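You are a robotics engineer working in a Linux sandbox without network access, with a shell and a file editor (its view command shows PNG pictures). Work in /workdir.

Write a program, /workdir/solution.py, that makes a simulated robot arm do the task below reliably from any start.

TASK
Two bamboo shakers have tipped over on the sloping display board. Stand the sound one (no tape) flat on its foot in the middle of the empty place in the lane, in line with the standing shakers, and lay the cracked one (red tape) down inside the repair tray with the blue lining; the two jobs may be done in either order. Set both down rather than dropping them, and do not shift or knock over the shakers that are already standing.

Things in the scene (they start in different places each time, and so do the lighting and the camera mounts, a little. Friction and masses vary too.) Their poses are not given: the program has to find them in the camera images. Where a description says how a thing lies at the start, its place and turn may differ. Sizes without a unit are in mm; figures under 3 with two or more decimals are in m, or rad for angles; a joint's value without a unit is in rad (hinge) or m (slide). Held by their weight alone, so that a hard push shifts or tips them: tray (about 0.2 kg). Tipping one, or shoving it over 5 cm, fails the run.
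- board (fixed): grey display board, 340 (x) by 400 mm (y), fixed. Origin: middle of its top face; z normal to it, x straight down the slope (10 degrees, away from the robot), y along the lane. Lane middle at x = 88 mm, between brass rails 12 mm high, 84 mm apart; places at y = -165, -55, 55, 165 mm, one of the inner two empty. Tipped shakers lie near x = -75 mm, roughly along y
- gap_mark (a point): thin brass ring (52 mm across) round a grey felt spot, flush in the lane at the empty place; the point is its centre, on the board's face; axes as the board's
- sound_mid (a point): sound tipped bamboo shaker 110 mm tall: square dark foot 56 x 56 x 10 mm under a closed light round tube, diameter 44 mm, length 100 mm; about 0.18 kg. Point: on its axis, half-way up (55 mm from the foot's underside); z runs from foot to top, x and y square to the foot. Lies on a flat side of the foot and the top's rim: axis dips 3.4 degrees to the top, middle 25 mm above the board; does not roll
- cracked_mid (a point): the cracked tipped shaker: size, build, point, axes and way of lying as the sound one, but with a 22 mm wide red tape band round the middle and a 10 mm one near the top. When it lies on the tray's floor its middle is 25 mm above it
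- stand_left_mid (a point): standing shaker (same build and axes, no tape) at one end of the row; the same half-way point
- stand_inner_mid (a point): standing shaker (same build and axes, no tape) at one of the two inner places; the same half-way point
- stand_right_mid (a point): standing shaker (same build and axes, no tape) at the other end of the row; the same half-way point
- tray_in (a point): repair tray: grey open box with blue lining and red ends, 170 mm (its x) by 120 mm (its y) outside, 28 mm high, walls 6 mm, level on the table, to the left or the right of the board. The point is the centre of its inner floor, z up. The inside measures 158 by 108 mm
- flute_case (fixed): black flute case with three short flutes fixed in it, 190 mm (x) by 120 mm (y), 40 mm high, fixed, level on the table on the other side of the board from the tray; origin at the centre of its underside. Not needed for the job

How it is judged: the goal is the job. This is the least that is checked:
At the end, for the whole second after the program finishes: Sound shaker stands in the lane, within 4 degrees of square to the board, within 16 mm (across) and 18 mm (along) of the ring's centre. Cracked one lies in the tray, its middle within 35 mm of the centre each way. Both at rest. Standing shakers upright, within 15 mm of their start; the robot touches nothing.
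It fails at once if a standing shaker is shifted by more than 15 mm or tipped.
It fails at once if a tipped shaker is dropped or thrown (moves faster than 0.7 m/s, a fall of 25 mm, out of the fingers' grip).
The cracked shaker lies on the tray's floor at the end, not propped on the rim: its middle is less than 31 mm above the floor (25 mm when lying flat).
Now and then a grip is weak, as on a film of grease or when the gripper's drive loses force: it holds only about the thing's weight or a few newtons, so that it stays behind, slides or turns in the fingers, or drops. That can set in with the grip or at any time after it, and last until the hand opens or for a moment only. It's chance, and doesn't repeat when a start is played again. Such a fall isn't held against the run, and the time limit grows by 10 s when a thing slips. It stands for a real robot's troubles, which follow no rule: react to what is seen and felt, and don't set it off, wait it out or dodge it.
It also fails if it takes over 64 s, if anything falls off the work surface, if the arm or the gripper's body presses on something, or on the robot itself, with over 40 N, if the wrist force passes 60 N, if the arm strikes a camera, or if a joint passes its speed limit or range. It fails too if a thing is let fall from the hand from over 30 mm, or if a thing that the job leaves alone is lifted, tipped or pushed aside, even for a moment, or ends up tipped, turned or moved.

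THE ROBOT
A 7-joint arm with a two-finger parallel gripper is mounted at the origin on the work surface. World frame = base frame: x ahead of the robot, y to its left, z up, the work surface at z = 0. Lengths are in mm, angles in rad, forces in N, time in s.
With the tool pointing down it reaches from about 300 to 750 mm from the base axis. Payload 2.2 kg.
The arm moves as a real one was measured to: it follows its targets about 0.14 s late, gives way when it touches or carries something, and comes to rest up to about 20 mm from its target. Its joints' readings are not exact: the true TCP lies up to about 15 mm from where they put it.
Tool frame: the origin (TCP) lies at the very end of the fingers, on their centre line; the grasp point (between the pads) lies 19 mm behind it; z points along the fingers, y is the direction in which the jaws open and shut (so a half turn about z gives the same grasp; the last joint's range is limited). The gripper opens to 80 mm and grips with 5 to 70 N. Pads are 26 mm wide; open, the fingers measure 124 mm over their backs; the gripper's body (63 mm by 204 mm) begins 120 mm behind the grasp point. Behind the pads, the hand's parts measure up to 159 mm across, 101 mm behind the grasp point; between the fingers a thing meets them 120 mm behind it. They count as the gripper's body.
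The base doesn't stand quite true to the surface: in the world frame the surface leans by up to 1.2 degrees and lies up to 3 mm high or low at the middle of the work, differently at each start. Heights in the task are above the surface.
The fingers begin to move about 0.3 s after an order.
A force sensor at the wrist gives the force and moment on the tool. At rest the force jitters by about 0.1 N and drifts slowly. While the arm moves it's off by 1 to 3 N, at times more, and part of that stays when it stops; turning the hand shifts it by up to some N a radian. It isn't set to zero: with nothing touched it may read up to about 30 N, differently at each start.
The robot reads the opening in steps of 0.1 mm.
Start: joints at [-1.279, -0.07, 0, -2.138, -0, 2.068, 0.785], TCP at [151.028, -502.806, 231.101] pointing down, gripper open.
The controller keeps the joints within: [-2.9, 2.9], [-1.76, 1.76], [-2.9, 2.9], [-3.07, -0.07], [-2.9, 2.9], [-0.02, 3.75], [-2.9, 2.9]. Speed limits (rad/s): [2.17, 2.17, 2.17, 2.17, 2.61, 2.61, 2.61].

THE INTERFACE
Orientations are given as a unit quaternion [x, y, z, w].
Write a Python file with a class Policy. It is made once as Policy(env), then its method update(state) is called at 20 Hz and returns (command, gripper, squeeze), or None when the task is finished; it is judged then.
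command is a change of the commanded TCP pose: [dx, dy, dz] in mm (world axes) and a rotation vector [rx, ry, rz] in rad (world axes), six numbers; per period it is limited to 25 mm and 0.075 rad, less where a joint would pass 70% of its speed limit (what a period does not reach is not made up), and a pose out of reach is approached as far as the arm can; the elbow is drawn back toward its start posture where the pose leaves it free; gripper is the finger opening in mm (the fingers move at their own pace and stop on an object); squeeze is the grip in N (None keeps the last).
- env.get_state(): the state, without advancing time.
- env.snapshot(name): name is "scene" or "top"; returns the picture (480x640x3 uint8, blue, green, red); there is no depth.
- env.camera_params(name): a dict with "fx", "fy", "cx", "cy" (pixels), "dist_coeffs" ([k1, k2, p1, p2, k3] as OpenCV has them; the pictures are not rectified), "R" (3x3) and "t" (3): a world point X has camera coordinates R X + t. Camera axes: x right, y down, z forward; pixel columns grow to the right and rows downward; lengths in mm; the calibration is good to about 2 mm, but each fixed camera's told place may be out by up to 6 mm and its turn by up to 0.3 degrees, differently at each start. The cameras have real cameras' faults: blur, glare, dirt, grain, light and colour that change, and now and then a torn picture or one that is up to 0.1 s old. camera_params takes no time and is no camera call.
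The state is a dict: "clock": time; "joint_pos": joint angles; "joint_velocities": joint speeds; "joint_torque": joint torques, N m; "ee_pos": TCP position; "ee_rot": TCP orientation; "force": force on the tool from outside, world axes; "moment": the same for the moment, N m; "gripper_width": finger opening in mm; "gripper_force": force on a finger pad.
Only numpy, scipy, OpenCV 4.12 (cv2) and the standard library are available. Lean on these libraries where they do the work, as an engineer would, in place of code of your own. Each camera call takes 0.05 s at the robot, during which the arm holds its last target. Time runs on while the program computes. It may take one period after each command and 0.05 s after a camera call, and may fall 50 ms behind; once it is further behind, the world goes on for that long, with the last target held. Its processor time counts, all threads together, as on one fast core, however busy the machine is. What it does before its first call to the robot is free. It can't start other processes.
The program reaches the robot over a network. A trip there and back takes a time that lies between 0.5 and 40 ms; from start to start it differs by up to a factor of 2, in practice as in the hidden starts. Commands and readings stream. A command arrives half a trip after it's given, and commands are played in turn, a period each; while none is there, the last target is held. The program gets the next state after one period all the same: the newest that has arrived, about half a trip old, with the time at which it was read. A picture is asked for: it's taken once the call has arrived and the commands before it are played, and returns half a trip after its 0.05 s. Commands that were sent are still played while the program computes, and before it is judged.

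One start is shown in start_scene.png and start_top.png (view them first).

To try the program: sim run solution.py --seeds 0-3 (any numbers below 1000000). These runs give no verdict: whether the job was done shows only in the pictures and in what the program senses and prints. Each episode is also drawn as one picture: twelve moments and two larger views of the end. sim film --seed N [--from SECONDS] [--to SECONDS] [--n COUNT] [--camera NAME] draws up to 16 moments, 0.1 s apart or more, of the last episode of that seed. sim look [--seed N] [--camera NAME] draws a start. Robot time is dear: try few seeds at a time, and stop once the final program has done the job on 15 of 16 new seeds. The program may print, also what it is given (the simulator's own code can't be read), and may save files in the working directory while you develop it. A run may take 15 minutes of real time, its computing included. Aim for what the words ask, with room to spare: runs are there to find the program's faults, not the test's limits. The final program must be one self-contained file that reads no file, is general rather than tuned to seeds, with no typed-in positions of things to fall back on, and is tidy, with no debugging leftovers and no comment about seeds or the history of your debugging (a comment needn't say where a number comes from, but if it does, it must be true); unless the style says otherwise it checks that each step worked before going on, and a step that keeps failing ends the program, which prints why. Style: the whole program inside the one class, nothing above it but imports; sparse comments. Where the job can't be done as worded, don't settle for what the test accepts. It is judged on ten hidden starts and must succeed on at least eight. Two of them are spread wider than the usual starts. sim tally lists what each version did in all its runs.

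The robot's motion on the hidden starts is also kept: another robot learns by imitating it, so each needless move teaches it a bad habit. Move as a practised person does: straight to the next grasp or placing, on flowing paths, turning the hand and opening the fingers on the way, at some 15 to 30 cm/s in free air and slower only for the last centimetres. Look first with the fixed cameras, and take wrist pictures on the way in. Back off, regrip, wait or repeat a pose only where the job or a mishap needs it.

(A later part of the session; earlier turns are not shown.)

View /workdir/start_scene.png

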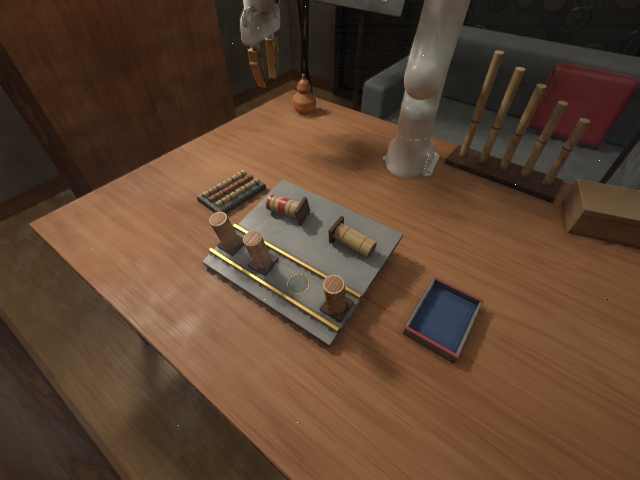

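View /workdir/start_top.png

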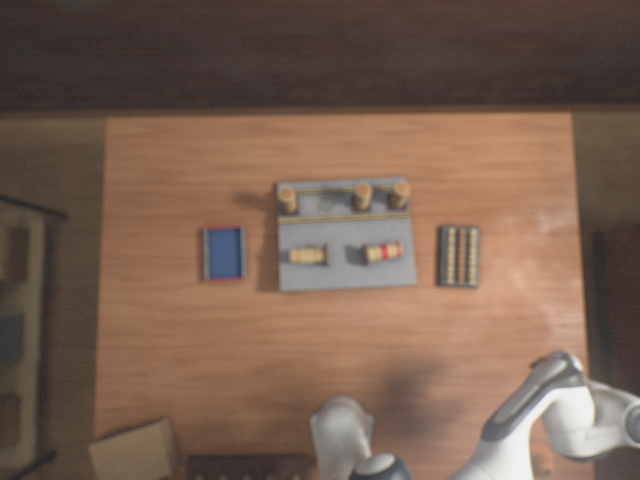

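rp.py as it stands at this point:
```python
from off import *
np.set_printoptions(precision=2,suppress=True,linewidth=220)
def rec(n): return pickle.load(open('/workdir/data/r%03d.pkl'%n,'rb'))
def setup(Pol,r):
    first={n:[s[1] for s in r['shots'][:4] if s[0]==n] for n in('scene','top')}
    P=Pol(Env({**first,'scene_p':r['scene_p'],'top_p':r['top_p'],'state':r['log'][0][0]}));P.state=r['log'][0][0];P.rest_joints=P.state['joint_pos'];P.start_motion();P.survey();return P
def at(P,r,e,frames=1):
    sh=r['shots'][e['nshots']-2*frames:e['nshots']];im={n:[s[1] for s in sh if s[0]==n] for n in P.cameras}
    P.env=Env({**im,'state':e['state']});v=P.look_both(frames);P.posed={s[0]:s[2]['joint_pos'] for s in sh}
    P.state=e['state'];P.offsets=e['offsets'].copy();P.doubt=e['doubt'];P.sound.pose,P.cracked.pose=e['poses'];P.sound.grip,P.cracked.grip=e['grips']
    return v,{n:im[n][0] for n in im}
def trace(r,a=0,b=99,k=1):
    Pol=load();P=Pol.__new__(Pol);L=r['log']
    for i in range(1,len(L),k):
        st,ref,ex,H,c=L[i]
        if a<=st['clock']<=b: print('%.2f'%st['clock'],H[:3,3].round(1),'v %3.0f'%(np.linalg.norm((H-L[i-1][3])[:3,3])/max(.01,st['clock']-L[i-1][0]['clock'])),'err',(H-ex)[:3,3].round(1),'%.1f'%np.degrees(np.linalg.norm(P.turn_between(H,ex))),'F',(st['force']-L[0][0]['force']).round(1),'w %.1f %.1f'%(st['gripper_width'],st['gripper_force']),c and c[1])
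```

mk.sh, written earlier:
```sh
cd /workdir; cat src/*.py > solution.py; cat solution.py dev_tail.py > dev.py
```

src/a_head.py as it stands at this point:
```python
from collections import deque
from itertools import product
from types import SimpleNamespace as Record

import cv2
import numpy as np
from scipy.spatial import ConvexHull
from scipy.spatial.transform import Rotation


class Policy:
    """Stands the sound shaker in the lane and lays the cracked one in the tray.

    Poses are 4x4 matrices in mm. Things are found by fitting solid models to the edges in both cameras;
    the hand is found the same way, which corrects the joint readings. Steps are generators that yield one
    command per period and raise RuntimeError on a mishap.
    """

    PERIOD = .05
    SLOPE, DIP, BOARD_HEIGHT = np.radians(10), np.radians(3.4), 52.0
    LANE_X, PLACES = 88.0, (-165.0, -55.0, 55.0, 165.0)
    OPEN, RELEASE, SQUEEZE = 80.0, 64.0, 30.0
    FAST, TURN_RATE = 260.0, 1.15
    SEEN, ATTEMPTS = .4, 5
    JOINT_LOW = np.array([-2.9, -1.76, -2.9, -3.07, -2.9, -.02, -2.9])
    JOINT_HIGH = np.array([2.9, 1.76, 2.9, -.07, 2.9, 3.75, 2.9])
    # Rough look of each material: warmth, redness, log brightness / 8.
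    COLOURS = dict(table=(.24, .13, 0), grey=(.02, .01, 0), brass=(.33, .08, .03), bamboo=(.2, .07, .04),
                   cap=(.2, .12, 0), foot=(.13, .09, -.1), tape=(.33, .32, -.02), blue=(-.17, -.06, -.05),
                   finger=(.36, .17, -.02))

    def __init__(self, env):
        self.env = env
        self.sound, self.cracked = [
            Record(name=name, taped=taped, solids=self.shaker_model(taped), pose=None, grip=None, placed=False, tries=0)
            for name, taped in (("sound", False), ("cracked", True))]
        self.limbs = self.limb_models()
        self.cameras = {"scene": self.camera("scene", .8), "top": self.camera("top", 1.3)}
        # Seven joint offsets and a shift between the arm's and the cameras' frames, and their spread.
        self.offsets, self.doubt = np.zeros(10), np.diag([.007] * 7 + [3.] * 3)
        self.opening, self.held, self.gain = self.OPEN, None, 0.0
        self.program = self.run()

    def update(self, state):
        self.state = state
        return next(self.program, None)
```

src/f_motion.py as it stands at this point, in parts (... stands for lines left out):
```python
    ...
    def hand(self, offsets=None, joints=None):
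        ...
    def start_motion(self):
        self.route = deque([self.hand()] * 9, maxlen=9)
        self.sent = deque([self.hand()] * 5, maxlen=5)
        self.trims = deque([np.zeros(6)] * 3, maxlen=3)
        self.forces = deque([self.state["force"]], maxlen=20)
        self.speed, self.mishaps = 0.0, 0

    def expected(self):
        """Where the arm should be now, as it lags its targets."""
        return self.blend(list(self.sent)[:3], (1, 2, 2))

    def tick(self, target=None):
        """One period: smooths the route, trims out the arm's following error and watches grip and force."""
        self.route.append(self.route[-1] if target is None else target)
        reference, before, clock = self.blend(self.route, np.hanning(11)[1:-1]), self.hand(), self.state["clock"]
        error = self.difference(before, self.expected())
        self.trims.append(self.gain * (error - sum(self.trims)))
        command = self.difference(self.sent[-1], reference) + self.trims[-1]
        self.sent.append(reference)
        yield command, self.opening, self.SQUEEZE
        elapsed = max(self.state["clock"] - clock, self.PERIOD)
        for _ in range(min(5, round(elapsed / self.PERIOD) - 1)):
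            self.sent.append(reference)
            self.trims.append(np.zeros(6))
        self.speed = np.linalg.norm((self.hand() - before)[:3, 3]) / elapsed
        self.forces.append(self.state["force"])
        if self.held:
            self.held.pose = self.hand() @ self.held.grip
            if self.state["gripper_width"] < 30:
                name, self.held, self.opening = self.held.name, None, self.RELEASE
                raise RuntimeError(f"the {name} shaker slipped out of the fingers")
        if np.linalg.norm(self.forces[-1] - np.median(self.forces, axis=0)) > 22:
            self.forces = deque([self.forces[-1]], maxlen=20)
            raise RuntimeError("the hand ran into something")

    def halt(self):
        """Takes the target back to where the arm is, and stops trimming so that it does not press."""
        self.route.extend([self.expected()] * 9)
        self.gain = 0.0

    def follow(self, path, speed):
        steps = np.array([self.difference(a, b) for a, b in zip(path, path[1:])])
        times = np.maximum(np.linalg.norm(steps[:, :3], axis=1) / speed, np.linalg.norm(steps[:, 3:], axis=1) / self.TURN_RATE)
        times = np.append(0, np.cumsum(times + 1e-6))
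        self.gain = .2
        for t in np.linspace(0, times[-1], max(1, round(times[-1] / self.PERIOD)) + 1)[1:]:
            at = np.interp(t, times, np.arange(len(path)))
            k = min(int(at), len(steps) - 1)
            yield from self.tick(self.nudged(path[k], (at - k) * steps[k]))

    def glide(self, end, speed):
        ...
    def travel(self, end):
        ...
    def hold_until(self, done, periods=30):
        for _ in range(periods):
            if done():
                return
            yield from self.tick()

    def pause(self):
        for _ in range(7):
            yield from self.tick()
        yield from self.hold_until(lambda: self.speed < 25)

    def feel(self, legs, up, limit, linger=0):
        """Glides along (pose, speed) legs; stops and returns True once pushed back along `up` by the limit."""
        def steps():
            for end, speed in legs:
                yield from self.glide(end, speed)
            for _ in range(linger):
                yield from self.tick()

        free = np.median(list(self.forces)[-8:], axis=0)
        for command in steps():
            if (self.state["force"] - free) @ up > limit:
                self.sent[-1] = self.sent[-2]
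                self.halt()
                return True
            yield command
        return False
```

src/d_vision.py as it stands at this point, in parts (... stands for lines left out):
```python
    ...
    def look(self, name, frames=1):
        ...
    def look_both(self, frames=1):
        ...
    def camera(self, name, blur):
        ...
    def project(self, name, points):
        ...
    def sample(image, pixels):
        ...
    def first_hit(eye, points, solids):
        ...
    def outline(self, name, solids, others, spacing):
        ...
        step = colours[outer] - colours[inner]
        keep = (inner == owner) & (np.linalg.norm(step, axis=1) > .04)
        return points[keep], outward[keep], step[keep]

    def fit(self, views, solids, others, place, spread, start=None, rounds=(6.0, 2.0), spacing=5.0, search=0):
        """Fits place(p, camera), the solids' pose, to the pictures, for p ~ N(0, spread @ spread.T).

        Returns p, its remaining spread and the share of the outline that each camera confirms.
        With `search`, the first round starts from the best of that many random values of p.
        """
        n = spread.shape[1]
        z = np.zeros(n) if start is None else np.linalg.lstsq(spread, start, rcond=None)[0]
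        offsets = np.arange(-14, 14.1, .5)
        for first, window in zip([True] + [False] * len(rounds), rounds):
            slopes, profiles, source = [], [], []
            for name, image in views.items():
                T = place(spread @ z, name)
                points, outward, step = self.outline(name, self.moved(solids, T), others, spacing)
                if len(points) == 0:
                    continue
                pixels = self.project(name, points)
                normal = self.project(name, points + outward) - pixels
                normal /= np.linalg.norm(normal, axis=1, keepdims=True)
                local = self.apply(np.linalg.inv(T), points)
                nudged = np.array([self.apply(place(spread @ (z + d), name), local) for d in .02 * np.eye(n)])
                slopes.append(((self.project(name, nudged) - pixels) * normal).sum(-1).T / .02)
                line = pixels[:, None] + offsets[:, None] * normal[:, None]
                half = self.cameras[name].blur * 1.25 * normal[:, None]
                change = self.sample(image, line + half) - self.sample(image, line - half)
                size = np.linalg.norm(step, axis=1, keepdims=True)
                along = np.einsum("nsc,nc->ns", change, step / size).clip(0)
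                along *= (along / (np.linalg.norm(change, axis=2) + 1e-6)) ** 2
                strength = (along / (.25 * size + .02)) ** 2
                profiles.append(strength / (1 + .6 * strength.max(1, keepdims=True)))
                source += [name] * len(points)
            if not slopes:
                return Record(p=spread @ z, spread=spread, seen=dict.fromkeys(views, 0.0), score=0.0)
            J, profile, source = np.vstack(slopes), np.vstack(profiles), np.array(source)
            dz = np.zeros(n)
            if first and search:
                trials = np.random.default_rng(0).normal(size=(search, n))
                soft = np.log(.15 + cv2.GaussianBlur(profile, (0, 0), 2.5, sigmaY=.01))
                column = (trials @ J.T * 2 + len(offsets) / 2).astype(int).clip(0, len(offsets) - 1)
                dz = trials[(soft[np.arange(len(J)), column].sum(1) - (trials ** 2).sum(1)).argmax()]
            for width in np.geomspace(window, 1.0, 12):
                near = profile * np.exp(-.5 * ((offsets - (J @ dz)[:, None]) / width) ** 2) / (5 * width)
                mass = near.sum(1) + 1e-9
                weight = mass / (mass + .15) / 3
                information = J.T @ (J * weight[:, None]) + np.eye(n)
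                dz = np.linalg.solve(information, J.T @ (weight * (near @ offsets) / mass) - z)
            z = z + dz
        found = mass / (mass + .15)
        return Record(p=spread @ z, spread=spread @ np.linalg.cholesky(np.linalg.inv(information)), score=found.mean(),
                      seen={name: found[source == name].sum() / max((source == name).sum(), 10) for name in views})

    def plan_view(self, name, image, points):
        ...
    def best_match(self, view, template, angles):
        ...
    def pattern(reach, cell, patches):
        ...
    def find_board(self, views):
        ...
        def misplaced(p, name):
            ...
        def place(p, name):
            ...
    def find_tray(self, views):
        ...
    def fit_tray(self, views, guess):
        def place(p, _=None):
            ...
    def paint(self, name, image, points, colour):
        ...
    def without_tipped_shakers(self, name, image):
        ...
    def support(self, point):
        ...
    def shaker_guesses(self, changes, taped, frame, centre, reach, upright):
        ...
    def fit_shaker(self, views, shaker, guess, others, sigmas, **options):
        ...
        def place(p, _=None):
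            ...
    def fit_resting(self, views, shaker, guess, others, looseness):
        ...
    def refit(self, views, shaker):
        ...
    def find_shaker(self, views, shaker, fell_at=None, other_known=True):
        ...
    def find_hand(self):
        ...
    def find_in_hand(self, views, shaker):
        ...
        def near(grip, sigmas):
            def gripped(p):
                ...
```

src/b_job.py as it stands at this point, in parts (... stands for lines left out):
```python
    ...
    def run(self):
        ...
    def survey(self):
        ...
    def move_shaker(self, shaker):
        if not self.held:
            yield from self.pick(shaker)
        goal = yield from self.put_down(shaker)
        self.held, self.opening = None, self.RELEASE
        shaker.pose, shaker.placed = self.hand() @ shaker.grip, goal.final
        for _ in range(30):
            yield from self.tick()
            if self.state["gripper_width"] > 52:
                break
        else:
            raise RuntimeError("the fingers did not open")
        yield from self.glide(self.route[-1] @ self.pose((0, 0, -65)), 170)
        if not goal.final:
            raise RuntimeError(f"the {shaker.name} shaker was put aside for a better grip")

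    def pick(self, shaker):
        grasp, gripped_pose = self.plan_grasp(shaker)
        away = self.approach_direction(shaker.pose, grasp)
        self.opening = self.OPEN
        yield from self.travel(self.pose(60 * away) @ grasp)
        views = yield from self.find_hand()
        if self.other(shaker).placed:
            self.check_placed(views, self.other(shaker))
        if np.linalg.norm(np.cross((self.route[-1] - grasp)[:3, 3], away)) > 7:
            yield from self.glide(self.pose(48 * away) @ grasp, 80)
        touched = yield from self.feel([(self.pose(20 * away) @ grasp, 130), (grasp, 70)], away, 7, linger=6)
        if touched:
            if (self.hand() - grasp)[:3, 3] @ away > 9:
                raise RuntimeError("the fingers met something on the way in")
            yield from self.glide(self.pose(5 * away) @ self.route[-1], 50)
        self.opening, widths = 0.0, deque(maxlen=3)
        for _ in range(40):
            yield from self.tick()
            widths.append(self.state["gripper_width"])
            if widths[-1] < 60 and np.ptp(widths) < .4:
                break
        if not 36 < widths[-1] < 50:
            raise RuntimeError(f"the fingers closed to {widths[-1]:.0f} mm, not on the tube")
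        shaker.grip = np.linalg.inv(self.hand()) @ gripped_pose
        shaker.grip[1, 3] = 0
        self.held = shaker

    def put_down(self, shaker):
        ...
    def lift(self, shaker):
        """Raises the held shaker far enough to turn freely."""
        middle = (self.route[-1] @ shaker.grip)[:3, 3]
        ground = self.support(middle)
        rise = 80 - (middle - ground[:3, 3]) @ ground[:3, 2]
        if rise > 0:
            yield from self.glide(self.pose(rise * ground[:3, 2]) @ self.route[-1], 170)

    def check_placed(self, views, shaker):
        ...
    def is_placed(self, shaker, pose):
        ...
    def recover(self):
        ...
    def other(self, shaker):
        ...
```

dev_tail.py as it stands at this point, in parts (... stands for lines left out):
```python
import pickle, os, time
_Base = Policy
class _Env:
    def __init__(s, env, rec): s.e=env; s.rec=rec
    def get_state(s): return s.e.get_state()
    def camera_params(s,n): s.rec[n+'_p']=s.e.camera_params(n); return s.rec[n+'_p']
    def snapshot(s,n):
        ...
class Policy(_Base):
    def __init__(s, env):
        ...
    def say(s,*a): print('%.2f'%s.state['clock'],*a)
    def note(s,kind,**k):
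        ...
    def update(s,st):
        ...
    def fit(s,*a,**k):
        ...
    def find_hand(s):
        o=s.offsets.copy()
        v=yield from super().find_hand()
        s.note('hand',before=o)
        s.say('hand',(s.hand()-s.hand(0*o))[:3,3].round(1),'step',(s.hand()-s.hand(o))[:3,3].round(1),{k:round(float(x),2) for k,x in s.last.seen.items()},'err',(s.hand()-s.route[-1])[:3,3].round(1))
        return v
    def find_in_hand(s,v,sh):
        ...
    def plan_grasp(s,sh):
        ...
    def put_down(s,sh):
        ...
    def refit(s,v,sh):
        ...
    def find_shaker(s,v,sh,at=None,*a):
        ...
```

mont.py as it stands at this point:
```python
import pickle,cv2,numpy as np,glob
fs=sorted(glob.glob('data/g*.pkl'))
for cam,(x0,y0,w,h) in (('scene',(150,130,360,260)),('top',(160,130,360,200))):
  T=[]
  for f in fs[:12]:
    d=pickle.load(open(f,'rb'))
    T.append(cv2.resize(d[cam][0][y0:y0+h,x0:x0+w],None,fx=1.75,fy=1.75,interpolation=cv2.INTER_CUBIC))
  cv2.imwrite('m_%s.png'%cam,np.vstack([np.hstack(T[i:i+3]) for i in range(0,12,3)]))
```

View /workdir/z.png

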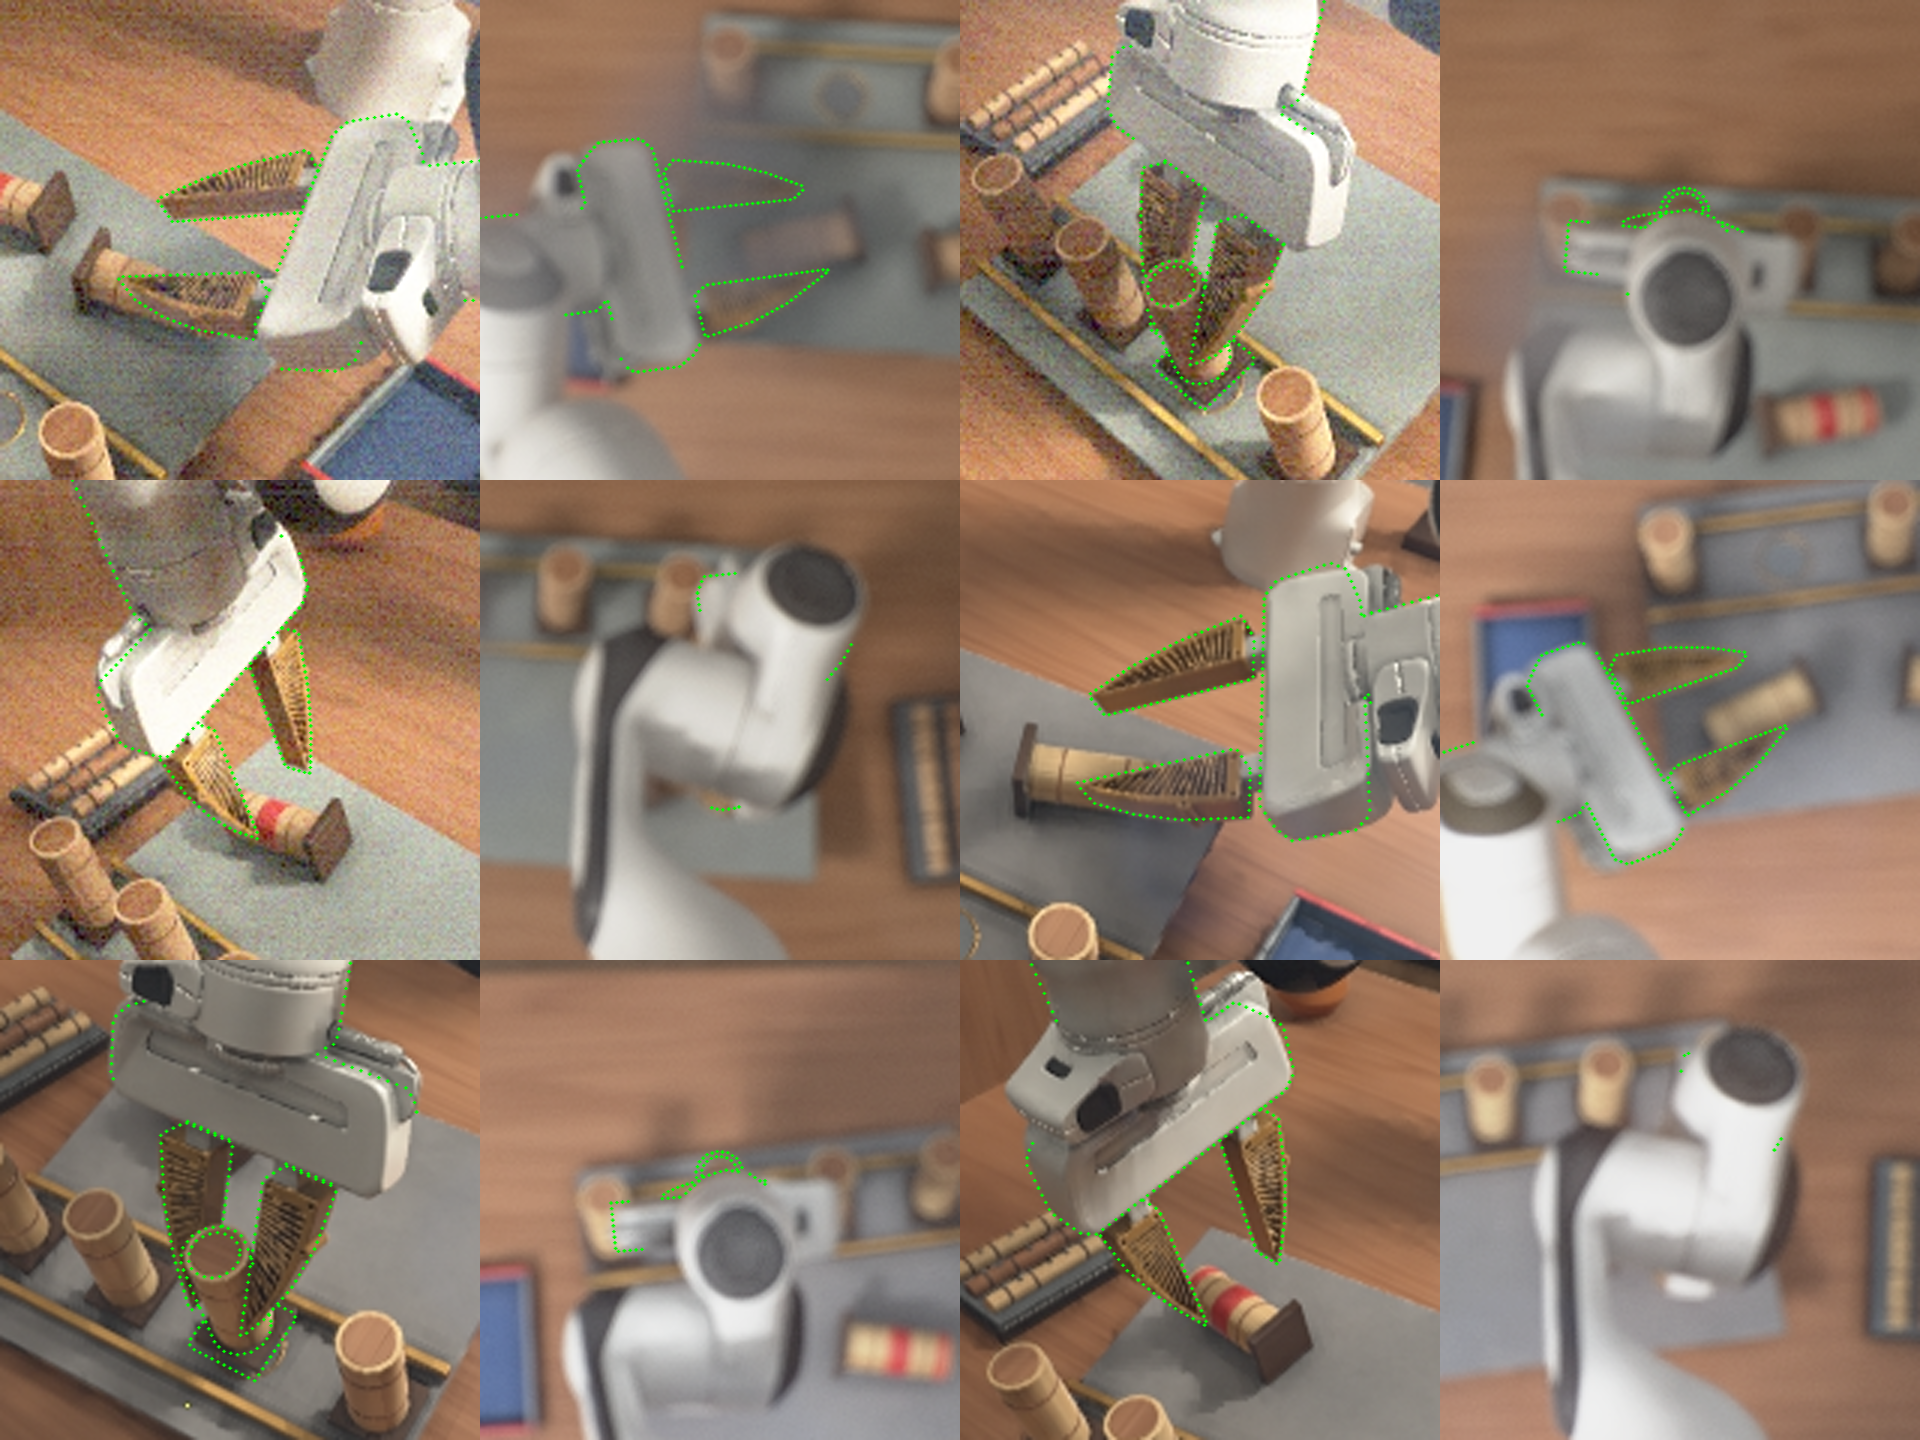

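```bash
cd /workdir; cat > id.py <<'E'
from rp import *
from scipy.optimize import least_squares
from scipy.spatial.transform import Rotation as R
Pol=load();P=Pol.__new__(Pol)
for n in (0,1):
    r=rec(n);L=[l for l in r['log'] if l[4] is not None]
    t=np.array([l[0]['clock'] for l in L]);t[0]=t[1]-.05
    M=np.array([l[0]['ee_pos'] for l in L]);U=M[0]+np.cumsum([l[4][0][:3] for l in L],0)
    Rm=R.from_quat([l[0]['ee_rot'] for l in L]);dM=np.r_[[[0,0,0]],(Rm[1:]*Rm[:-1].inv()).as_rotvec()];MR=np.cumsum(dM,0)*300;UR=np.cumsum([l[4][0][3:] for l in L],0)*300
    tc=np.r_[t[1:]-.05,t[-1]]  # time each command was issued
    g=np.arange(t[0],t[-1],.05)
    for nm,(U_,M_) in dict(pos=(U,M),rot=(UR,MR)).items():
        u=np.array([np.interp(g,np.c_[tc,tc+.0499].ravel(),np.c_[np.r_[U_[0,k],U_[:-1,k]],U_[:,k]].ravel()) for k in range(3)]).T
        m=np.array([np.interp(g,t,M_[:,k]) for k in range(3)]).T
        du=np.diff(u,axis=0);dm=np.diff(m,axis=0);K=12
        A=np.vstack([np.array([du[K-j:len(du)-j,k] for j in range(K)]).T for k in range(3)]);b=np.concatenate([dm[K:,k] for k in range(3)])
        lam=np.diff(np.eye(K),2,axis=0)*8
        w=np.linalg.lstsq(np.vstack([A,lam]),np.r_[b,np.zeros(K-2)],rcond=None)[0];print(n,nm,w,w.sum(),w@np.arange(K)/w.sum(),np.std(A@w-b))
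        if nm=='pos':
          v=np.gradient(m,axis=0);rows=[];y=[]
          for k in range(3):
            e=(u-m)[:,k];X=np.c_[v[:,k],np.gradient(v[:,k]),np.tanh(v[:,k]/.5),np.ones(len(e))];c=np.linalg.lstsq(X,e,rcond=None)[0];print('  axis',k,'lag,acc,fric,bias',c,np.std(X@c-e))
E
python3 id.py
cat > col.py <<'E'
from rp import *
Pol=load();from collections import defaultdict
for n in (0,1):
    r=rec(n);P=setup(Pol,r);inv={v:k for k,v in P.COLOURS.items()}
    for e in r['events']:
        if e['kind']=='inhand':
            v,im=at(P,r,e);f0=P.fit;S=[]
            def ff(*a,**k):
                f=f0(*a,**k);S.append(f);return f
            P.fit=ff;P.find_in_hand(v,P.sound);P.fit=f0;print(S[0].seen,S[0].score,np.array([f.score for f in S]))
        if e['kind']=='hand':
            v,im=at(P,r,e);so=P.robot_solids()+P.fixtures()+sum([P.moved(s.solids,s.pose) for s in (P.sound,P.cracked)],[])
            for c in P.cameras:
                g=np.stack(np.meshgrid(np.arange(300,800,3.),np.arange(-300,450,3.),[0.]),-1)[:,:,0]
                lab=P.first_hit(np.linalg.inv(P.cameras[c].T)[:3,3],g.reshape(-1,3),so);F=P.plan_view(c,v[c],g).reshape(-1,3)
                nm=np.array([inv[s.colour] for s in so]+['table'])[lab];F[:,2]-=np.median(F[nm=='table',2])
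                if c=='scene':print(c,' '.join('%s%s'%(k,np.median(F[nm==k],0)) for k in P.COLOURS if (nm==k).any()))
E
python3 col.py
```

```text
0 pos [-0.09  0.04  0.14  0.2   0.21  0.2   0.17  0.14  0.11  0.07 -0.03 -0.17] 0.9822846507464842 4.120775075194839 0.6116338420900854
  axis 0 lag,acc,fric,bias [ 3.42 11.43  0.06 -0.17] 4.772198772553335
  axis 1 lag,acc,fric,bias [ 2.87  6.56 -0.37  0.92] 3.347109664709446
  axis 2 lag,acc,fric,bias [3.93 9.11 0.12 4.92] 4.434530412398521
0 rot [-0.04  0.12  0.22  0.23  0.19  0.12  0.07  0.04  0.02  0.01  0.    0.  ] 0.9902968690320869 3.7114184292367125 0.3641793678544951
1 pos [-0.07  0.04  0.14  0.2   0.21  0.2   0.18  0.14  0.1   0.04 -0.04 -0.16] 0.9790384840987905 3.924852280254793 0.6281878783031902
  axis 0 lag,acc,fric,bias [ 3.39  9.89 -0.72  0.7 ] 4.737119497167543
  axis 1 lag,acc,fric,bias [ 2.99  6.01 -0.24  1.26] 3.501217679805178
  axis 2 lag,acc,fric,bias [3.36 9.48 2.72 5.09] 4.298815425962636
1 rot [-0.07  0.11  0.23  0.26  0.21  0.13  0.06  0.02  0.    0.01  0.01  0.02] 0.988225743689959 3.775719761302738 0.4056979361863248
scene table[0.2  0.12 0.  ] grey[ 0.03  0.   -0.01] brass[ 0.19  0.07 -0.02] bamboo[ 0.17  0.09 -0.01] cap[ 0.22  0.13 -0.01] foot[ 0.12  0.07 -0.06] tape[ 0.23  0.21 -0.02] blue[-0.11 -0.04 -0.03] finger[ 0.14  0.08 -0.04]
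scene table[0.21 0.12 0.  ] grey[0.02 0.   0.01] brass[ 0.18  0.07 -0.02] bamboo[ 0.17  0.1  -0.05] cap[ 0.2   0.12 -0.05] foot[ 0.12  0.07 -0.08] tape[ 0.22  0.21 -0.01] blue[-0.11 -0.04 -0.02] finger[ 0.14  0.08 -0.06]
{'scene': np.float64(0.4429665239441111), 'top': np.float64(0.3306332154493797)} 0.41867824102633144 [0.42 0.22 0.31 0.21 0.21 0.19 0.18 0.22 0.19 0.16 0.26 0.2  0.18 0.43 0.4  0.38 0.42 0.42 0.43 0.41 0.27 0.38 0.28 0.23 0.28 0.23 0.24 0.23 0.21 0.22 0.24 0.23 0.2  0.23]
scene table[0.21 0.12 0.  ] grey[0.03 0.   0.01] brass[ 0.19  0.07 -0.01] bamboo[ 0.18  0.09 -0.  ] cap[ 0.21  0.12 -0.01] foot[ 0.14  0.08 -0.06] tape[ 0.23  0.2  -0.01] blue[-0.11 -0.04 -0.02] finger[ 0.21  0.1  -0.03]
scene table[0.17 0.11 0.  ] grey[ 0.03  0.01 -0.02] brass[ 0.19  0.09 -0.03] bamboo[ 0.16  0.08 -0.02] cap[0.18 0.11 0.  ] foot[ 0.06  0.05 -0.1 ] tape[ 0.21  0.19 -0.02] blue[-0.13 -0.05 -0.02] finger[ 0.13  0.08 -0.05]
scene table[0.17 0.11 0.  ] grey[ 0.03  0.01 -0.02] brass[ 0.19  0.09 -0.03] bamboo[ 0.17  0.09 -0.05] cap[ 0.18  0.11 -0.04] foot[ 0.08  0.05 -0.08] tape[ 0.18  0.17 -0.  ] blue[-0.13 -0.05 -0.02] finger[ 0.15  0.08 -0.08]
{'scene': np.float64(0.45412290873032396), 'top': np.float64(0.26386922763602233)} 0.4160721725114636 [0.42 0.14 0.23 0.18 0.19 0.13 0.13 0.18 0.15 0.13 0.18 0.14 0.14 0.37 0.38 0.3  0.42 0.41 0.4  0.22 0.35 0.26 0.24 0.23 0.18 0.19 0.23 0.14 0.23 0.24 0.16 0.21 0.18 0.18]
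scene table[0.17 0.11 0.  ] grey[ 0.03  0.01 -0.  ] brass[ 0.19  0.09 -0.02] bamboo[ 0.17  0.09 -0.02] cap[ 0.19  0.11 -0.01] foot[ 0.1   0.06 -0.08] tape[ 0.21  0.19 -0.01] blue[-0.13 -0.05 -0.01] finger[ 0.19  0.1  -0.06]
```

```bash
cd /workdir; cat > id2.py <<'E'
from rp import *
from scipy.optimize import least_squares
def sim(u,tu,t,p):
    d,w,z,f,vs=p[:5];g=np.arange(t[0],t[-1]+.01,.01);ui=np.interp(g-d,tu,u);x=u[0];v=0;X=[]
    for a in ui:
        for _ in range(2):
            c=w*w*f/max(abs(v),abs(vs))
            v=(v+.005*w*w*(a-x))/(1+.005*(2*z*w+c));x+=.005*v
        X.append(x)
    return np.interp(t,g,X)
for n in map(int,sys.argv[1:]):
    r=rec(n);L=[l for l in r['log'] if l[4] is not None]
    t=np.array([l[0]['clock'] for l in L]);t[0]=t[1]-.05
    M=np.array([l[0]['ee_pos'] for l in L]);U=M[0]+np.cumsum([l[4][0][:3] for l in L],0);tc=np.r_[t[1:]-.05,t[-1]]
    for k in range(3):
        tu=np.c_[tc,tc+.0499].ravel();u=np.c_[np.r_[U[0,k],U[:-1,k]],U[:,k]].ravel()
        from scipy.ndimage import gaussian_filter1d as G
        def res(p):
            e=sim(u,tu,t,p)-M[:,k];return e-G(e,30)
        s=least_squares(res,[.03,9,.6,2,3],bounds=([0,3,.1,0,.5],[.15,30,2,15,50]),diff_step=.01,max_nfev=25);print(n,k,s.x,np.std(s.fun))
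E
python3 id2.py 0 1
```

```text
0 0 [0.   5.73 0.51 2.36 0.5 ] 4.308636823552509
0 1 [0.04 8.66 0.46 1.47 0.71] 2.198180991396793
0 2 [ 0.12 13.76  0.83  0.   13.38] 3.2199410617781212
1 0 [0.   6.8  0.55 3.63 0.5 ] 4.1462594902811585
1 1 [0.06 9.76 0.48 0.59 1.01] 2.233439089260318
1 2 [ 0.11 11.04  0.68  1.38  0.5 ] 2.9090443781019832
```

```bash
cd /workdir; cat > cs.py <<'E'
import numpy as np,itertools
def run(pl,legs,gain,ff,W,N,bias=0):
    d,w,z,f=pl;raw=[0.]*2
    for end,v in legs:
        n=max(1,round(abs(end-raw[-1])/v/.05));raw+=list(np.linspace(raw[-1],end,n+1)[1:])
    n0=len(raw);raw+=[raw[-1]]*30;h=np.hanning(N+2)[1:-1];ref=np.convolve([0]*(N-1)+raw,h/h.sum(),'valid')
    S=[0.]*10;tr=[0]*3;u=0;x=0;v=0;U=[0]*40;X=[];la=0
    for r in ref:
        ex=np.average(S[-len(W):][::-1],weights=W);t=gain*(ex-x-sum(tr));tr=tr[1:]+[t]
        a=r-2*S[-1]+S[-2];du=r-S[-1]+t+ff*(a-la);la=a;S.append(r)
        for i in range(10):
            u+=du/10;U.append(u);v=(v+.005*w*w*(U[-1-int(d/.005)]-x))/(1+.005*(2*z*w+w*w*f/max(abs(v),.7)));x+=.005*v
        X.append(x)
    X=np.array(X)-raw[-1];return X.max(),abs(X[n0+N+3]),abs(X[n0+N+8:]).max()
PL=[(0.01,6.3,.53,3),(.05,9.2,.47,1),(.11,11.5,.7,1),(.03,8,.55,2)]
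res=[]
for gain,ff,W,N in itertools.product((.08,.12,.2),(0,2,3,4,5),([0,0,2,2,1],[0,0,1,2,1],[0,0,1,2,2],[0,1,2,2,1],[0,0,0,1,1]),(9,11)):
    o=np.array([[run(p,l,gain,ff,W,N) for p in PL] for l in ([(40,130),(60,60)],[(300,260)],[(23,70)])])
    res.append((o[0].mean(0).sum()+.5*o[1].mean(0).sum()+o[2].mean(0).sum(),gain,ff,W,N,o.mean(1).round(1).tolist()))
for r in sorted(res,key=lambda r:r[0])[:10]+[r for r in res if r[1:5]==(.2,0,[0,0,2,2,1],9)]+sorted([r for r in res if r[1]==.2],key=lambda r:r[0])[:3]:print(r)
E
python3 cs.py
```

```text
(np.float64(14.306284837519348), 0.08, 4, [0, 0, 0, 1, 1], 11, [[1.5, 1.6, 1.7], [4.6, 5.0, 5.2], [0.9, 0.3, 0.9]])
(np.float64(14.409084571839891), 0.08, 5, [0, 0, 0, 1, 1], 11, [[1.6, 1.5, 1.7], [5.1, 4.7, 5.2], [1.0, 0.2, 1.0]])
(np.float64(14.591245454508435), 0.08, 4, [0, 0, 0, 1, 1], 9, [[1.6, 1.6, 1.8], [4.9, 4.7, 5.4], [0.9, 0.2, 0.9]])
(np.float64(14.644196540772263), 0.08, 3, [0, 0, 0, 1, 1], 11, [[1.5, 1.7, 1.8], [4.4, 5.3, 5.1], [0.9, 0.5, 0.9]])
(np.float64(14.851093302252046), 0.08, 3, [0, 0, 0, 1, 1], 9, [[1.6, 1.8, 1.8], [4.7, 5.2, 5.4], [0.9, 0.2, 0.9]])
(np.float64(15.020387260488565), 0.08, 5, [0, 0, 0, 1, 1], 9, [[1.7, 1.5, 1.7], [5.4, 4.2, 5.5], [1.0, 0.6, 1.0]])
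(np.float64(15.382003417711765), 0.08, 2, [0, 0, 0, 1, 1], 11, [[1.5, 1.9, 1.8], [4.5, 5.5, 4.9], [1.0, 0.7, 1.0]])
(np.float64(16.01386388367164), 0.08, 2, [0, 0, 0, 1, 1], 9, [[1.6, 1.9, 1.9], [4.9, 5.6, 5.3], [1.0, 0.5, 1.0]])
(np.float64(17.871626287324418), 0.12, 3, [0, 0, 0, 1, 1], 11, [[2.0, 2.3, 2.2], [4.9, 5.6, 4.9], [1.4, 0.9, 1.4]])
(np.float64(17.89137254268948), 0.12, 4, [0, 0, 0, 1, 1], 11, [[2.1, 2.2, 2.2], [5.3, 5.4, 5.2], [1.4, 0.7, 1.4]])
(np.float64(39.9685222819801), 0.2, 0, [0, 0, 2, 2, 1], 9, [[6.0, 5.1, 2.0], [13.4, 12.1, 4.7], [4.4, 4.2, 3.3]])
(np.float64(20.47935683969741), 0.2, 2, [0, 0, 0, 1, 1], 11, [[2.7, 2.9, 2.2], [4.7, 5.3, 3.6], [2.0, 1.9, 2.0]])
(np.float64(20.52684573099468), 0.2, 3, [0, 0, 0, 1, 1], 11, [[2.6, 2.8, 2.3], [5.0, 5.3, 4.1], [2.0, 1.7, 2.0]])
(np.float64(21.651102156620148), 0.2, 3, [0, 0, 0, 1, 1], 9, [[2.8, 3.0, 2.6], [5.4, 5.4, 4.7], [2.1, 1.4, 2.1]])
```

```bash
cd /workdir; python3 - <<'E'
def sub(f,*prs):
    s=open(f).read()
    for a,b in prs:
        assert a in s,(f,a); s=s.replace(a,b)
    open(f,'w').write(s)
s=open('src/a_head.py').read();a=s.index("    COLOURS");b=s.index("\n    def __init__")
open('src/a_head.py','w').write(s[:a]+'''    COLOURS = dict(table=(.2, .12, 0), grey=(.03, 0, 0), brass=(.25, .07, .01), bamboo=(.18, .075, .02),
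                   cap=(.2, .12, -.01), foot=(.1, .06, -.08), tape=(.25, .23, -.02), blue=(-.13, -.05, -.03),
                   finger=(.23, .09, -.045))
'''+s[b:])
sub('src/f_motion.py',
("deque([self.hand()] * 9, maxlen=9)","deque([self.hand()] * 10, maxlen=10)"),("np.hanning(11)","np.hanning(12)"),
("self.blend(list(self.sent)[:3], (1, 2, 2))","self.blend([self.sent[0], self.sent[1]], (1, 1))"),
("        self.speed, self.mishaps = 0.0, 0","        self.stride, self.boost, self.speed, self.mishaps = np.zeros(3), np.zeros(3), 0.0, 0"),
("""        command = self.difference(self.sent[-1], reference) + self.trims[-1]
""","""        step = self.difference(self.sent[-1], reference)
        # The arm overshoots like a spring and mass; leading it by its acceleration cancels that.
        boost = 3 * (step[:3] - self.stride) if self.gain else np.zeros(3)
        command = step + self.trims[-1] + np.append(boost - self.boost, (0, 0, 0))
        self.stride, self.boost = step[:3], boost
"""),
("[self.expected()] * 9","[self.pose(relief) @ self.expected()] * self.route.maxlen"),("def halt(self):","def halt(self, relief=(0, 0, 0)):"),
("self.gain = .2","self.gain = .14"),("for _ in range(7):","for _ in range(8):"),
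("""        for command in steps():
            if (self.state["force"] - free) @ up > limit:
                self.sent[-1] = self.sent[-2]
                self.halt()
                return True
            yield command
""","""        for command in steps():
            yield command
            if (self.state["force"] - free) @ up > limit:
                self.halt(1.5 * up)
                return True
"""))
sub('src/d_vision.py',
("""        found = mass / (mass + .15)
        return Record(p=spread @ z, spread=spread @ np.linalg.cholesky(np.linalg.inv(information)), score=found.mean(),
                      seen={name: found[source == name].sum() / max((source == name).sum(), 10) for name in views})
""","""        contrast = np.minimum(np.concatenate(contrasts) / .14, 1) ** 2
        return Record(p=spread @ z, spread=spread @ np.linalg.cholesky(np.linalg.inv(information)),
                      score=contrast @ (mass / (mass + .15)) / (contrast.sum() + 3))
"""),
("slopes, profiles, source = [], [], []","slopes, profiles, contrasts = [], [], []"),
("source += [name] * len(points)","contrasts.append(size[:, 0])"),
("seen=dict.fromkeys(views, 0.0), ",""),
("J, profile, source = np.vstack(slopes), np.vstack(profiles), np.array(source)","J, profile = np.vstack(slopes), np.vstack(profiles)"),
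("the share of the outline that each camera confirms","the share of the outline that the pictures confirm"),
("(.25 * size + .02)","(.22 * size + .015)"),
)
sub('src/b_job.py',("rise = 80 -","rise = 65 -"),
("""        for _ in range(30):
            yield from self.tick()
            if self.state["gripper_width"] > 52:
                break
        else:
            raise RuntimeError("the fingers did not open")
""","""        if not (yield from self.hold_until(lambda: self.state["gripper_width"] > 45)):
            raise RuntimeError("the fingers did not open")
"""),("deque(maxlen=3)","deque(maxlen=2)"),("(grasp, 70)], away, 7, linger=6)","(grasp, 60)], away, 7, linger=5)"))
sub('src/f_motion.py',("""            if done():
                return
            yield from self.tick()
""","""            if done():
                return True
            yield from self.tick()
        return False
"""))
sub('dev_tail.py',("{k:round(float(x),2) for k,x in s.last.seen.items()}","'%.2f'%s.last.score"))
E
cat > reg.py <<'E'
from rp import *
Pol=load()
def spy(P):
    f0=P.fit;S=[]
    def ff(*a,**k):
        f=f0(*a,**k);S.append(f);return f
    P.fit=ff;return S
if len(sys.argv)==1:
  for i,f in enumerate(sorted(glob.glob('data/g*.pkl'))):
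    d=pickle.load(open(f,'rb'));P=Pol(Env(d));P.state=d['state'];S=spy(P);ok=P.survey();v=P.look_both(2)
    st=Record=type(P.sound)(solids=P.sound.solids)
    f=P.fit_resting(v,st,P.board@P.pose((88,-55,55)),P.moved(P.board_model([-165,165]),P.board),1)
    print(i,ok,np.array([f.score for f in S[:12]]),*[(np.linalg.inv(P.board)@s.pose)[:3,3].round(1) for s in (P.cracked,P.sound,f)],'%.1f %.1f'%(P.board[2,3],(np.linalg.inv(P.table)@P.tray)[2,3]))
for n in map(int,sys.argv[1:]):
    r=rec(n);P=setup(Pol,r);S=spy(P)
    for e in r['events']:
        del S[:]
        if e['kind']=='inhand':
            v,im=at(P,r,e);g=P.sound.grip;P.find_in_hand(v,getattr(P,e['held']));print(n,'inhand',P.difference(g,P.sound.grip),np.array([f.score for f in S]))
        if e['kind']=='hand':
            v,im=at(P,r,e);P.offsets=e['before'].copy();P.doubt=np.diag([.007]*7+[3.]*3);P.pause=lambda:[];P.look_both=lambda:v;list(P.find_hand());del P.look_both;print(n,'hand %.2f'%S[0].score,(P.hand()-P.hand(e['offsets']))[:3,3])
E
sh mk.sh; OMP_NUM_THREADS=1 python3 reg.py;python3 reg.py 0 1
```

```text
0 True [0.7  0.65 0.71 0.68 0.76 0.55 0.42 0.38 0.7  0.53 0.27 0.17] [-74.5 -85.7  25.7] [-75.   84.6  25.2] [ 87.9 -54.1  55.6] 57.4 7.8
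1 True [0.71 0.66 0.72 0.69 0.76 0.51 0.36 0.34 0.68 0.51 0.35 0.24] [-75.5 -94.7  25.7] [-75.1  93.9  26.1] [ 87.4 -55.1  55.1] 48.8 7.8
2 True [0.73 0.68 0.74 0.73 0.75 0.54 0.45 0.43 0.73 0.56 0.33 0.24] [ -74.8 -104.9   24.9] [-75.   88.1  25.1] [ 88.7 -54.   55.4] 50.1 5.2
3 True [0.7  0.65 0.71 0.71 0.75 0.52 0.46 0.42 0.73 0.56 0.35 0.26] [-75.4 -84.8  25.4] [-75.1  94.6  25.3] [ 87.7 -54.9  55. ] 50.6 8.0
4 True [0.72 0.66 0.73 0.66 0.74 0.49 0.39 0.54 0.54 0.75 0.38 0.32] [-75.9  98.5  25.8] [-75.4 -94.4  25.9] [ 88.1 -56.5  55.3] 53.7 7.1
5 True [0.72 0.67 0.72 0.74 0.74 0.56 0.45 0.4  0.7  0.54 0.34 0.24] [-75.4 -97.1  25.2] [-74.9  88.   25.1] [ 88.1 -54.7  55.8] 53.4 6.7
6 True [0.69 0.65 0.71 0.69 0.71 0.5  0.48 0.38 0.7  0.54 0.3  0.26] [-75.1 105.7  25.8] [ -75.2 -102.7   25.5] [ 87.6 -54.4  54.6] 55.1 6.7
7 True [0.68 0.63 0.69 0.72 0.71 0.52 0.52 0.45 0.74 0.57 0.34 0.27] [-75.7 -99.1  26.2] [-75.5  92.   25.3] [ 87.4 -54.9  54.7] 50.8 5.9
8 True [0.69 0.64 0.69 0.75 0.76 0.55 0.55 0.42 0.78 0.56 0.36 0.29] [-74.6 -96.3  25.7] [-75.   98.4  25.4] [ 87.9 -54.9  55.7] 55.6 8.1
9 True [0.69 0.64 0.7  0.65 0.73 0.56 0.41 0.35 0.64 0.46 0.23 0.19] [ -75.3 -106.5   26.1] [-75.1  91.8  25.6] [ 87.8 -53.9  55.4] 49.8 6.5
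10 True [0.73 0.68 0.74 0.72 0.75 0.51 0.53 0.36 0.77 0.56 0.36 0.27] [ -75.4 -102.9   25.7] [-75.4  88.4  25.2] [ 87.4 -55.4  55.1] 52.9 7.9
11 True [0.68 0.64 0.69 0.73 0.73 0.48 0.48 0.37 0.7  0.57 0.37 0.29] [ -75.1 -101.9   25.5] [-74.7  94.3  25.5] [ 88.2 -56.1  56. ] 54.2 5.8
12 True [0.65 0.6  0.67 0.61 0.67 0.45 0.28 0.37 0.41 0.61 0.26 0.22] [-75.7  96.   24.3] [ -74.9 -100.8   26. ] [ 87.5 -54.4  55.1] 50.9 5.6
13 True [0.7  0.64 0.7  0.72 0.74 0.55 0.5  0.4  0.73 0.54 0.32 0.28] [-74.3  83.8  25.6] [-74.6 -80.6  25.3] [ 88.6 -55.1  56.2] 55.6 4.3
14 True [0.68 0.64 0.69 0.73 0.63 0.44 0.21 0.3  0.37 0.5  0.17 0.26] [-75.5  94.9  25. ] [-73.4 -94.   25.7] [ 87.1 -55.4  54.7] 48.6 4.1
15 True [0.68 0.63 0.69 0.65 0.74 0.52 0.41 0.49 0.54 0.72 0.34 0.34] [-74.3  98.2  25.9] [ -74.2 -103.9   26.2] [ 88.6 -54.6  55.5] 52.3 4.2
16 True [0.65 0.6  0.66 0.69 0.67 0.5  0.41 0.34 0.61 0.49 0.16 0.11] [ -75.2 -108.7   25.1] [-75.2  83.2  24.4] [ 88.2 -54.5  55.8] 55.2 4.2
17 True [0.73 0.68 0.74 0.73 0.76 0.54 0.45 0.41 0.72 0.54 0.26 0.23] [-75.4  93.5  25.8] [-75.  -86.5  26.1] [ 88.6 -53.6  56.3] 54.3 6.0
18 True [0.61 0.57 0.62 0.73 0.71 0.51 0.31 0.38 0.46 0.65 0.26 0.24] [-73.4 102.8  27.2] [-73.2 -95.1  27. ] [ 87.5 -55.   55.2] 55.6 10.0
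0 hand 0.51 [-0.1   0.32  0.63]
0 hand 0.51 [-0.44 -0.59 -1.35]
0 inhand [-2.88  0.82 -1.37 -0.   -0.01  0.01] [0.6]
0 hand 0.57 [-1.22 -0.79 -0.94]
1 hand 0.60 [-0.62  1.12 -0.68]
1 hand 0.54 [-0.67 -0.62 -1.79]
1 inhand [-3.53  0.04 -1.64 -0.   -0.02 -0.  ] [0.57]
1 hand 0.54 [-2.77 -2.58 -2.99]
```

```bash
cd /workdir; sim run dev.py --seeds 101-106 | grep -v -e 'printed' -e grasp
```

```text
seed 101: ran (21.29 s, 0.53 s of it while the program computed)
  peaks (forces smoothed over 0.04 s; joint_speed as a share of its limit): {'wrist_N': 4.36, 'joint_speed': 0.37}
    4.24 hand [-2.4  1.9 -4.6] step [-2.4  1.9 -4.6] 0.57 err [-4.8 -5.6  1. ]
    6.06 gripped 41.8 29.7 [  1.7   0.  -13.6]
    8.76 hand [-3.7  7.  -4.3] step [-3.6  6.  -3.2] 0.48 err [-8.6 -3.2 -1.1]
    8.76 inhand [-2.6 -1.   4.1] [ 0.5  0.9 -0.3] score 0.56 t 0.01
    10.22 down [-0.8  1.1  0.9] h 0.7 [ 0.4 -0.6 -0.1] touch True
    12.92 hand [-2.6  5.  -4. ] step [-0.9 -1.   0. ] 0.41 err [-0.  -2.1 -1.6]
    12.92 refit sound [ 2.   1.7 56.4] [-0.01 -0.01  1.  ] yaw 0 0.65
    14.82 gripped 41.4 29.9 [  1.7   0.  -15.5]
    18.27 down [2.4 0.2 0.9] h 0.9 [-0.1 -0.2  0.5] touch True
    19.77 refit sound [ 2.4  1.8 56.4] [-0.01  0.    1.  ] yaw -0 0.57
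    19.77 refit cracked [ 4.2  1.  24.2] [ 1.    0.04 -0.02] yaw -10 0.65
    Done: the sound shaker stands in the lane and the cracked one lies in the tray.
    saved 4
seed 102: ran (21.82 s, 0.57 s of it while the program computed)
  peaks (forces smoothed over 0.04 s; joint_speed as a share of its limit): {'wrist_N': 4.48, 'joint_speed': 0.52}
    4.25 hand [-1.3 -0.  -3.4] step [-1.3 -0.  -3.4] 0.61 err [-4.8  1.6  2.6]
    6.18 gripped 41.5 29.9 [ -0.3   0.  -13.7]
    9.08 hand [-4.7  6.4 -3.6] step [-2.4  6.4 -0.2] 0.56 err [-3.  -0.4 -5.5]
    9.08 inhand [-1.8 -0.7  6.3] [ 0.4  0.3 -0.3] score 0.64 t 0.02
    10.57 down [ 4.1  0.  -0.2] h 0.5 [ 0.2 -0.6 -0.5] touch True
    13.42 hand [-6.7  3.2 -1.3] step [-1.2 -0.3  1.5] 0.56 err [0.4 1.8 2.4]
    13.42 refit sound [ 5.7  2.3 54.6] [-0.01 -0.01  1.  ] yaw -0 0.63
    15.35 gripped 41.4 30.0 [ -0.1   0.  -16.2]
    18.70 down [ 5.  -2.1  4.9] h 4.9 [ 0.2 -0.5 -0.7] touch True
    20.25 refit sound [ 6.4  2.2 54.6] [-0.02 -0.    1.  ] yaw 0 0.61
    20.25 refit cracked [ 5.1 -0.4 28.1] [-1.   -0.02 -0.09] yaw -5 0.57
    Done: the sound shaker stands in the lane and the cracked one lies in the tray.
    saved 3
seed 103: ran (21.24 s, 0.56 s of it while the program computed)
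  peaks (forces smoothed over 0.04 s; joint_speed as a share of its limit): {'wrist_N': 2.8, 'joint_speed': 0.65}
    3.93 hand [-6.7  2.3 -4.2] step [-6.7  2.3 -4.2] 0.68 err [ 0.9 -2.3  0.2]
    5.81 gripped 41.5 29.9 [  0.1   0.  -11.2]
    8.41 hand [-9.4  6.3 -6.4] step [-0.6  3.   0.4] 0.57 err [-13.1  -3.    0.2]
    8.41 inhand [-0.7 -0.3  3.1] [ 0.5 -0.5 -0.3] score 0.62 t 0.01
    9.83 down [1.7 2.4 1.6] h 1.8 [ 0.2 -0.3  0.1] touch True
    12.73 hand [-10.    4.2  -6. ] step [-0.1  0.2 -0.8] 0.54 err [ 0.   5.3 -1.4]
    12.73 refit sound [ 3.1  3.  56.4] [-0.   -0.01  1.  ] yaw -1 0.67
    14.65 gripped 41.4 30.0 [ -1.8   0.  -15.5]
    18.15 down [ 0.7 -0.8 -2.3] h -2.3 [-0.1  0.1 -0.4] touch True
    19.70 refit sound [ 3.   3.  55.5] [ 0.01 -0.    1.  ] yaw -1 0.61
    19.70 refit cracked [ 6.4  1.3 27.1] [-0.99 -0.02 -0.11] yaw -2 0.68
    Done: the sound shaker stands in the lane and the cracked one lies in the tray.
    saved 2
seed 104: ran (21.56 s, 0.86 s of it while the program computed)
  peaks (forces smoothed over 0.04 s; joint_speed as a share of its limit): {'wrist_N': 3.0, 'joint_speed': 0.49}
    4.34 hand [-3.6  2.8 -9. ] step [-3.6  2.8 -9. ] 0.61 err [-1.9  0.7  0.7]
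    6.22 gripped 41.4 30.0 [  2.3   0.  -12.9]
    9.32 hand [ -6.7   8.2 -13. ] step [-2.7  5.6 -3.6] 0.37 err [ 2.7  0.9 -1.4]
    9.32 inhand [ 0.1 -0.5  2.7] [0.  0.6 0. ] score 0.12 t 0.36
    11.37 down [ 1.9  0.2 -2.3] h -1.9 [ 0.1 -0.6 -0.1] touch True
    14.07 hand [-8.9  5.9 -6.9] step [-2.   0.   3.9] 0.40 err [ 1.4 -1.5 -0.2]
    14.07 refit sound [ 2.4 -1.  53.1] [-0.01 -0.01  1.  ] yaw -0 0.47
    16.05 gripped 41.4 30.0 [  2.1   0.  -15.9]
    18.45 down [1.3 0.5 7.3] h 7.3 [0.1 0.2 0.5] touch True
    20.00 refit sound [ 3.3 -0.6 53.8] [-0.01 -0.    1.  ] yaw -1 0.56
    20.00 refit cracked [ 9.8  4.8 28.3] [ 1.    0.02 -0.06] yaw 4 0.67
    Done: the sound shaker stands in the lane and the cracked one lies in the tray.
    saved 5
seed 105: ran (23.19 s, 0.56 s of it while the program computed)
  peaks (forces smoothed over 0.04 s; joint_speed as a share of its limit): {'wrist_N': 10.19, 'joint_speed': 0.68}
    4.29 hand [-0.8  5.   0.6] step [-0.8  5.   0.6] 0.53 err [-1.7 -0.5 -0.2]
    6.22 gripped 42.2 29.3 [ -0.7   0.  -12.1]
    9.28 hand [-1.6 10.7  3.1] step [-1.9  4.9 -0.7] 0.59 err [-2.   1.  -0.2]
    9.28 inhand [-4.3  1.  -3.1] [ 1.2 -0.4 -0.3] score 0.71 t 0.02
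    10.76 down [5.2 0.7 3. ] h 3.8 [ 0.1 -0.5 -0.1] touch True
    13.61 hand [1.3 8.6 0.6] step [ 0.2  1.  -1.9] 0.54 err [ 1.4  0.6 -1.8]
    13.61 refit sound [ 8.7 -0.1 57.4] [-0.02  0.    1.  ] yaw 2 0.62
    15.54 gripped 41.4 29.9 [  0.4   0.  -15.9]
    18.74 hand [ 5.3 12.6 -1.2] step [-0.2  3.2 -2. ] 0.62 err [ 8.6 -1.6 -1.4]
    18.74 inhand [ 2.6 -0.5  6.2] [-0.4  0.2 -0.2] score 0.56 t 0.02
    20.03 down [-2.8  2.8  5.4] h 5.4 [ 0.2 -0.1 -0.1] touch True
    21.63 refit sound [ 8.6 -0.2 56.5] [-0.02  0.    1.  ] yaw 1 0.65
    21.63 refit cracked [-2.1  1.  29.7] [-1.   -0.01 -0.08] yaw -3 0.68
    Done: the sound shaker stands in the lane and the cracked one lies in the tray.
    saved 7
seed 106: ran (22.3 s, 0.5 s of it while the program computed)
  peaks (forces smoothed over 0.04 s; joint_speed as a share of its limit): {'wrist_N': 3.36, 'joint_speed': 0.57}
    4.14 hand [-3.3  2.  -0.8] step [-3.3  2.  -0.8] 0.68 err [-3.7 -1.9 -3.3]
    6.08 gripped 41.5 30.0 [  1.    0.  -12.4]
    9.18 hand [-7.2  6.1 -2.8] step [-2.8  3.4 -1.3] 0.61 err [-2.2  0.9  0.1]
    9.18 inhand [ 0.1 -0.1  0.4] [-0.1  0.3 -0. ] score 0.63 t 0.01
    10.71 down [4.7 1.5 0.7] h 1.5 [ 0.5 -0.3 -0.5] touch True
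    13.76 hand [-7.2  3.2 -2.1] step [ 0.4 -0.7 -0.5] 0.62 err [ 2.9  2.3 -1. ]
    13.76 refit sound [ 6.1  1.6 57. ] [ 0. -0.  1.] yaw -1 0.62
    15.69 gripped 41.4 30.0 [ -0.3   0.  -16. ]
    19.14 down [1.3 1.6 5.2] h 5.2 [ 0.2 -0.5 -1.2] touch True
    20.74 refit sound [ 6.2  1.3 57.6] [ 0.   -0.01  1.  ] yaw -0 0.66
    20.74 refit cracked [ 7.   3.9 27.3] [-1.   -0.01 -0.07] yaw -6 0.69
    Done: the sound shaker stands in the lane and the cracked one lies in the tray.
    saved 6
seed 101 drawn, picture: /workdir/pics/film_30_101.png
seed 102 drawn, picture: /workdir/pics/film_30_102.png
seed 103 drawn, picture: /workdir/pics/film_30_103.png
seed 104 drawn, picture: /workdir/pics/film_30_104.png
seed 105 drawn, picture: /workdir/pics/film_30_105.png
seed 106 drawn, picture: /workdir/pics/film_30_106.png
6 run
```

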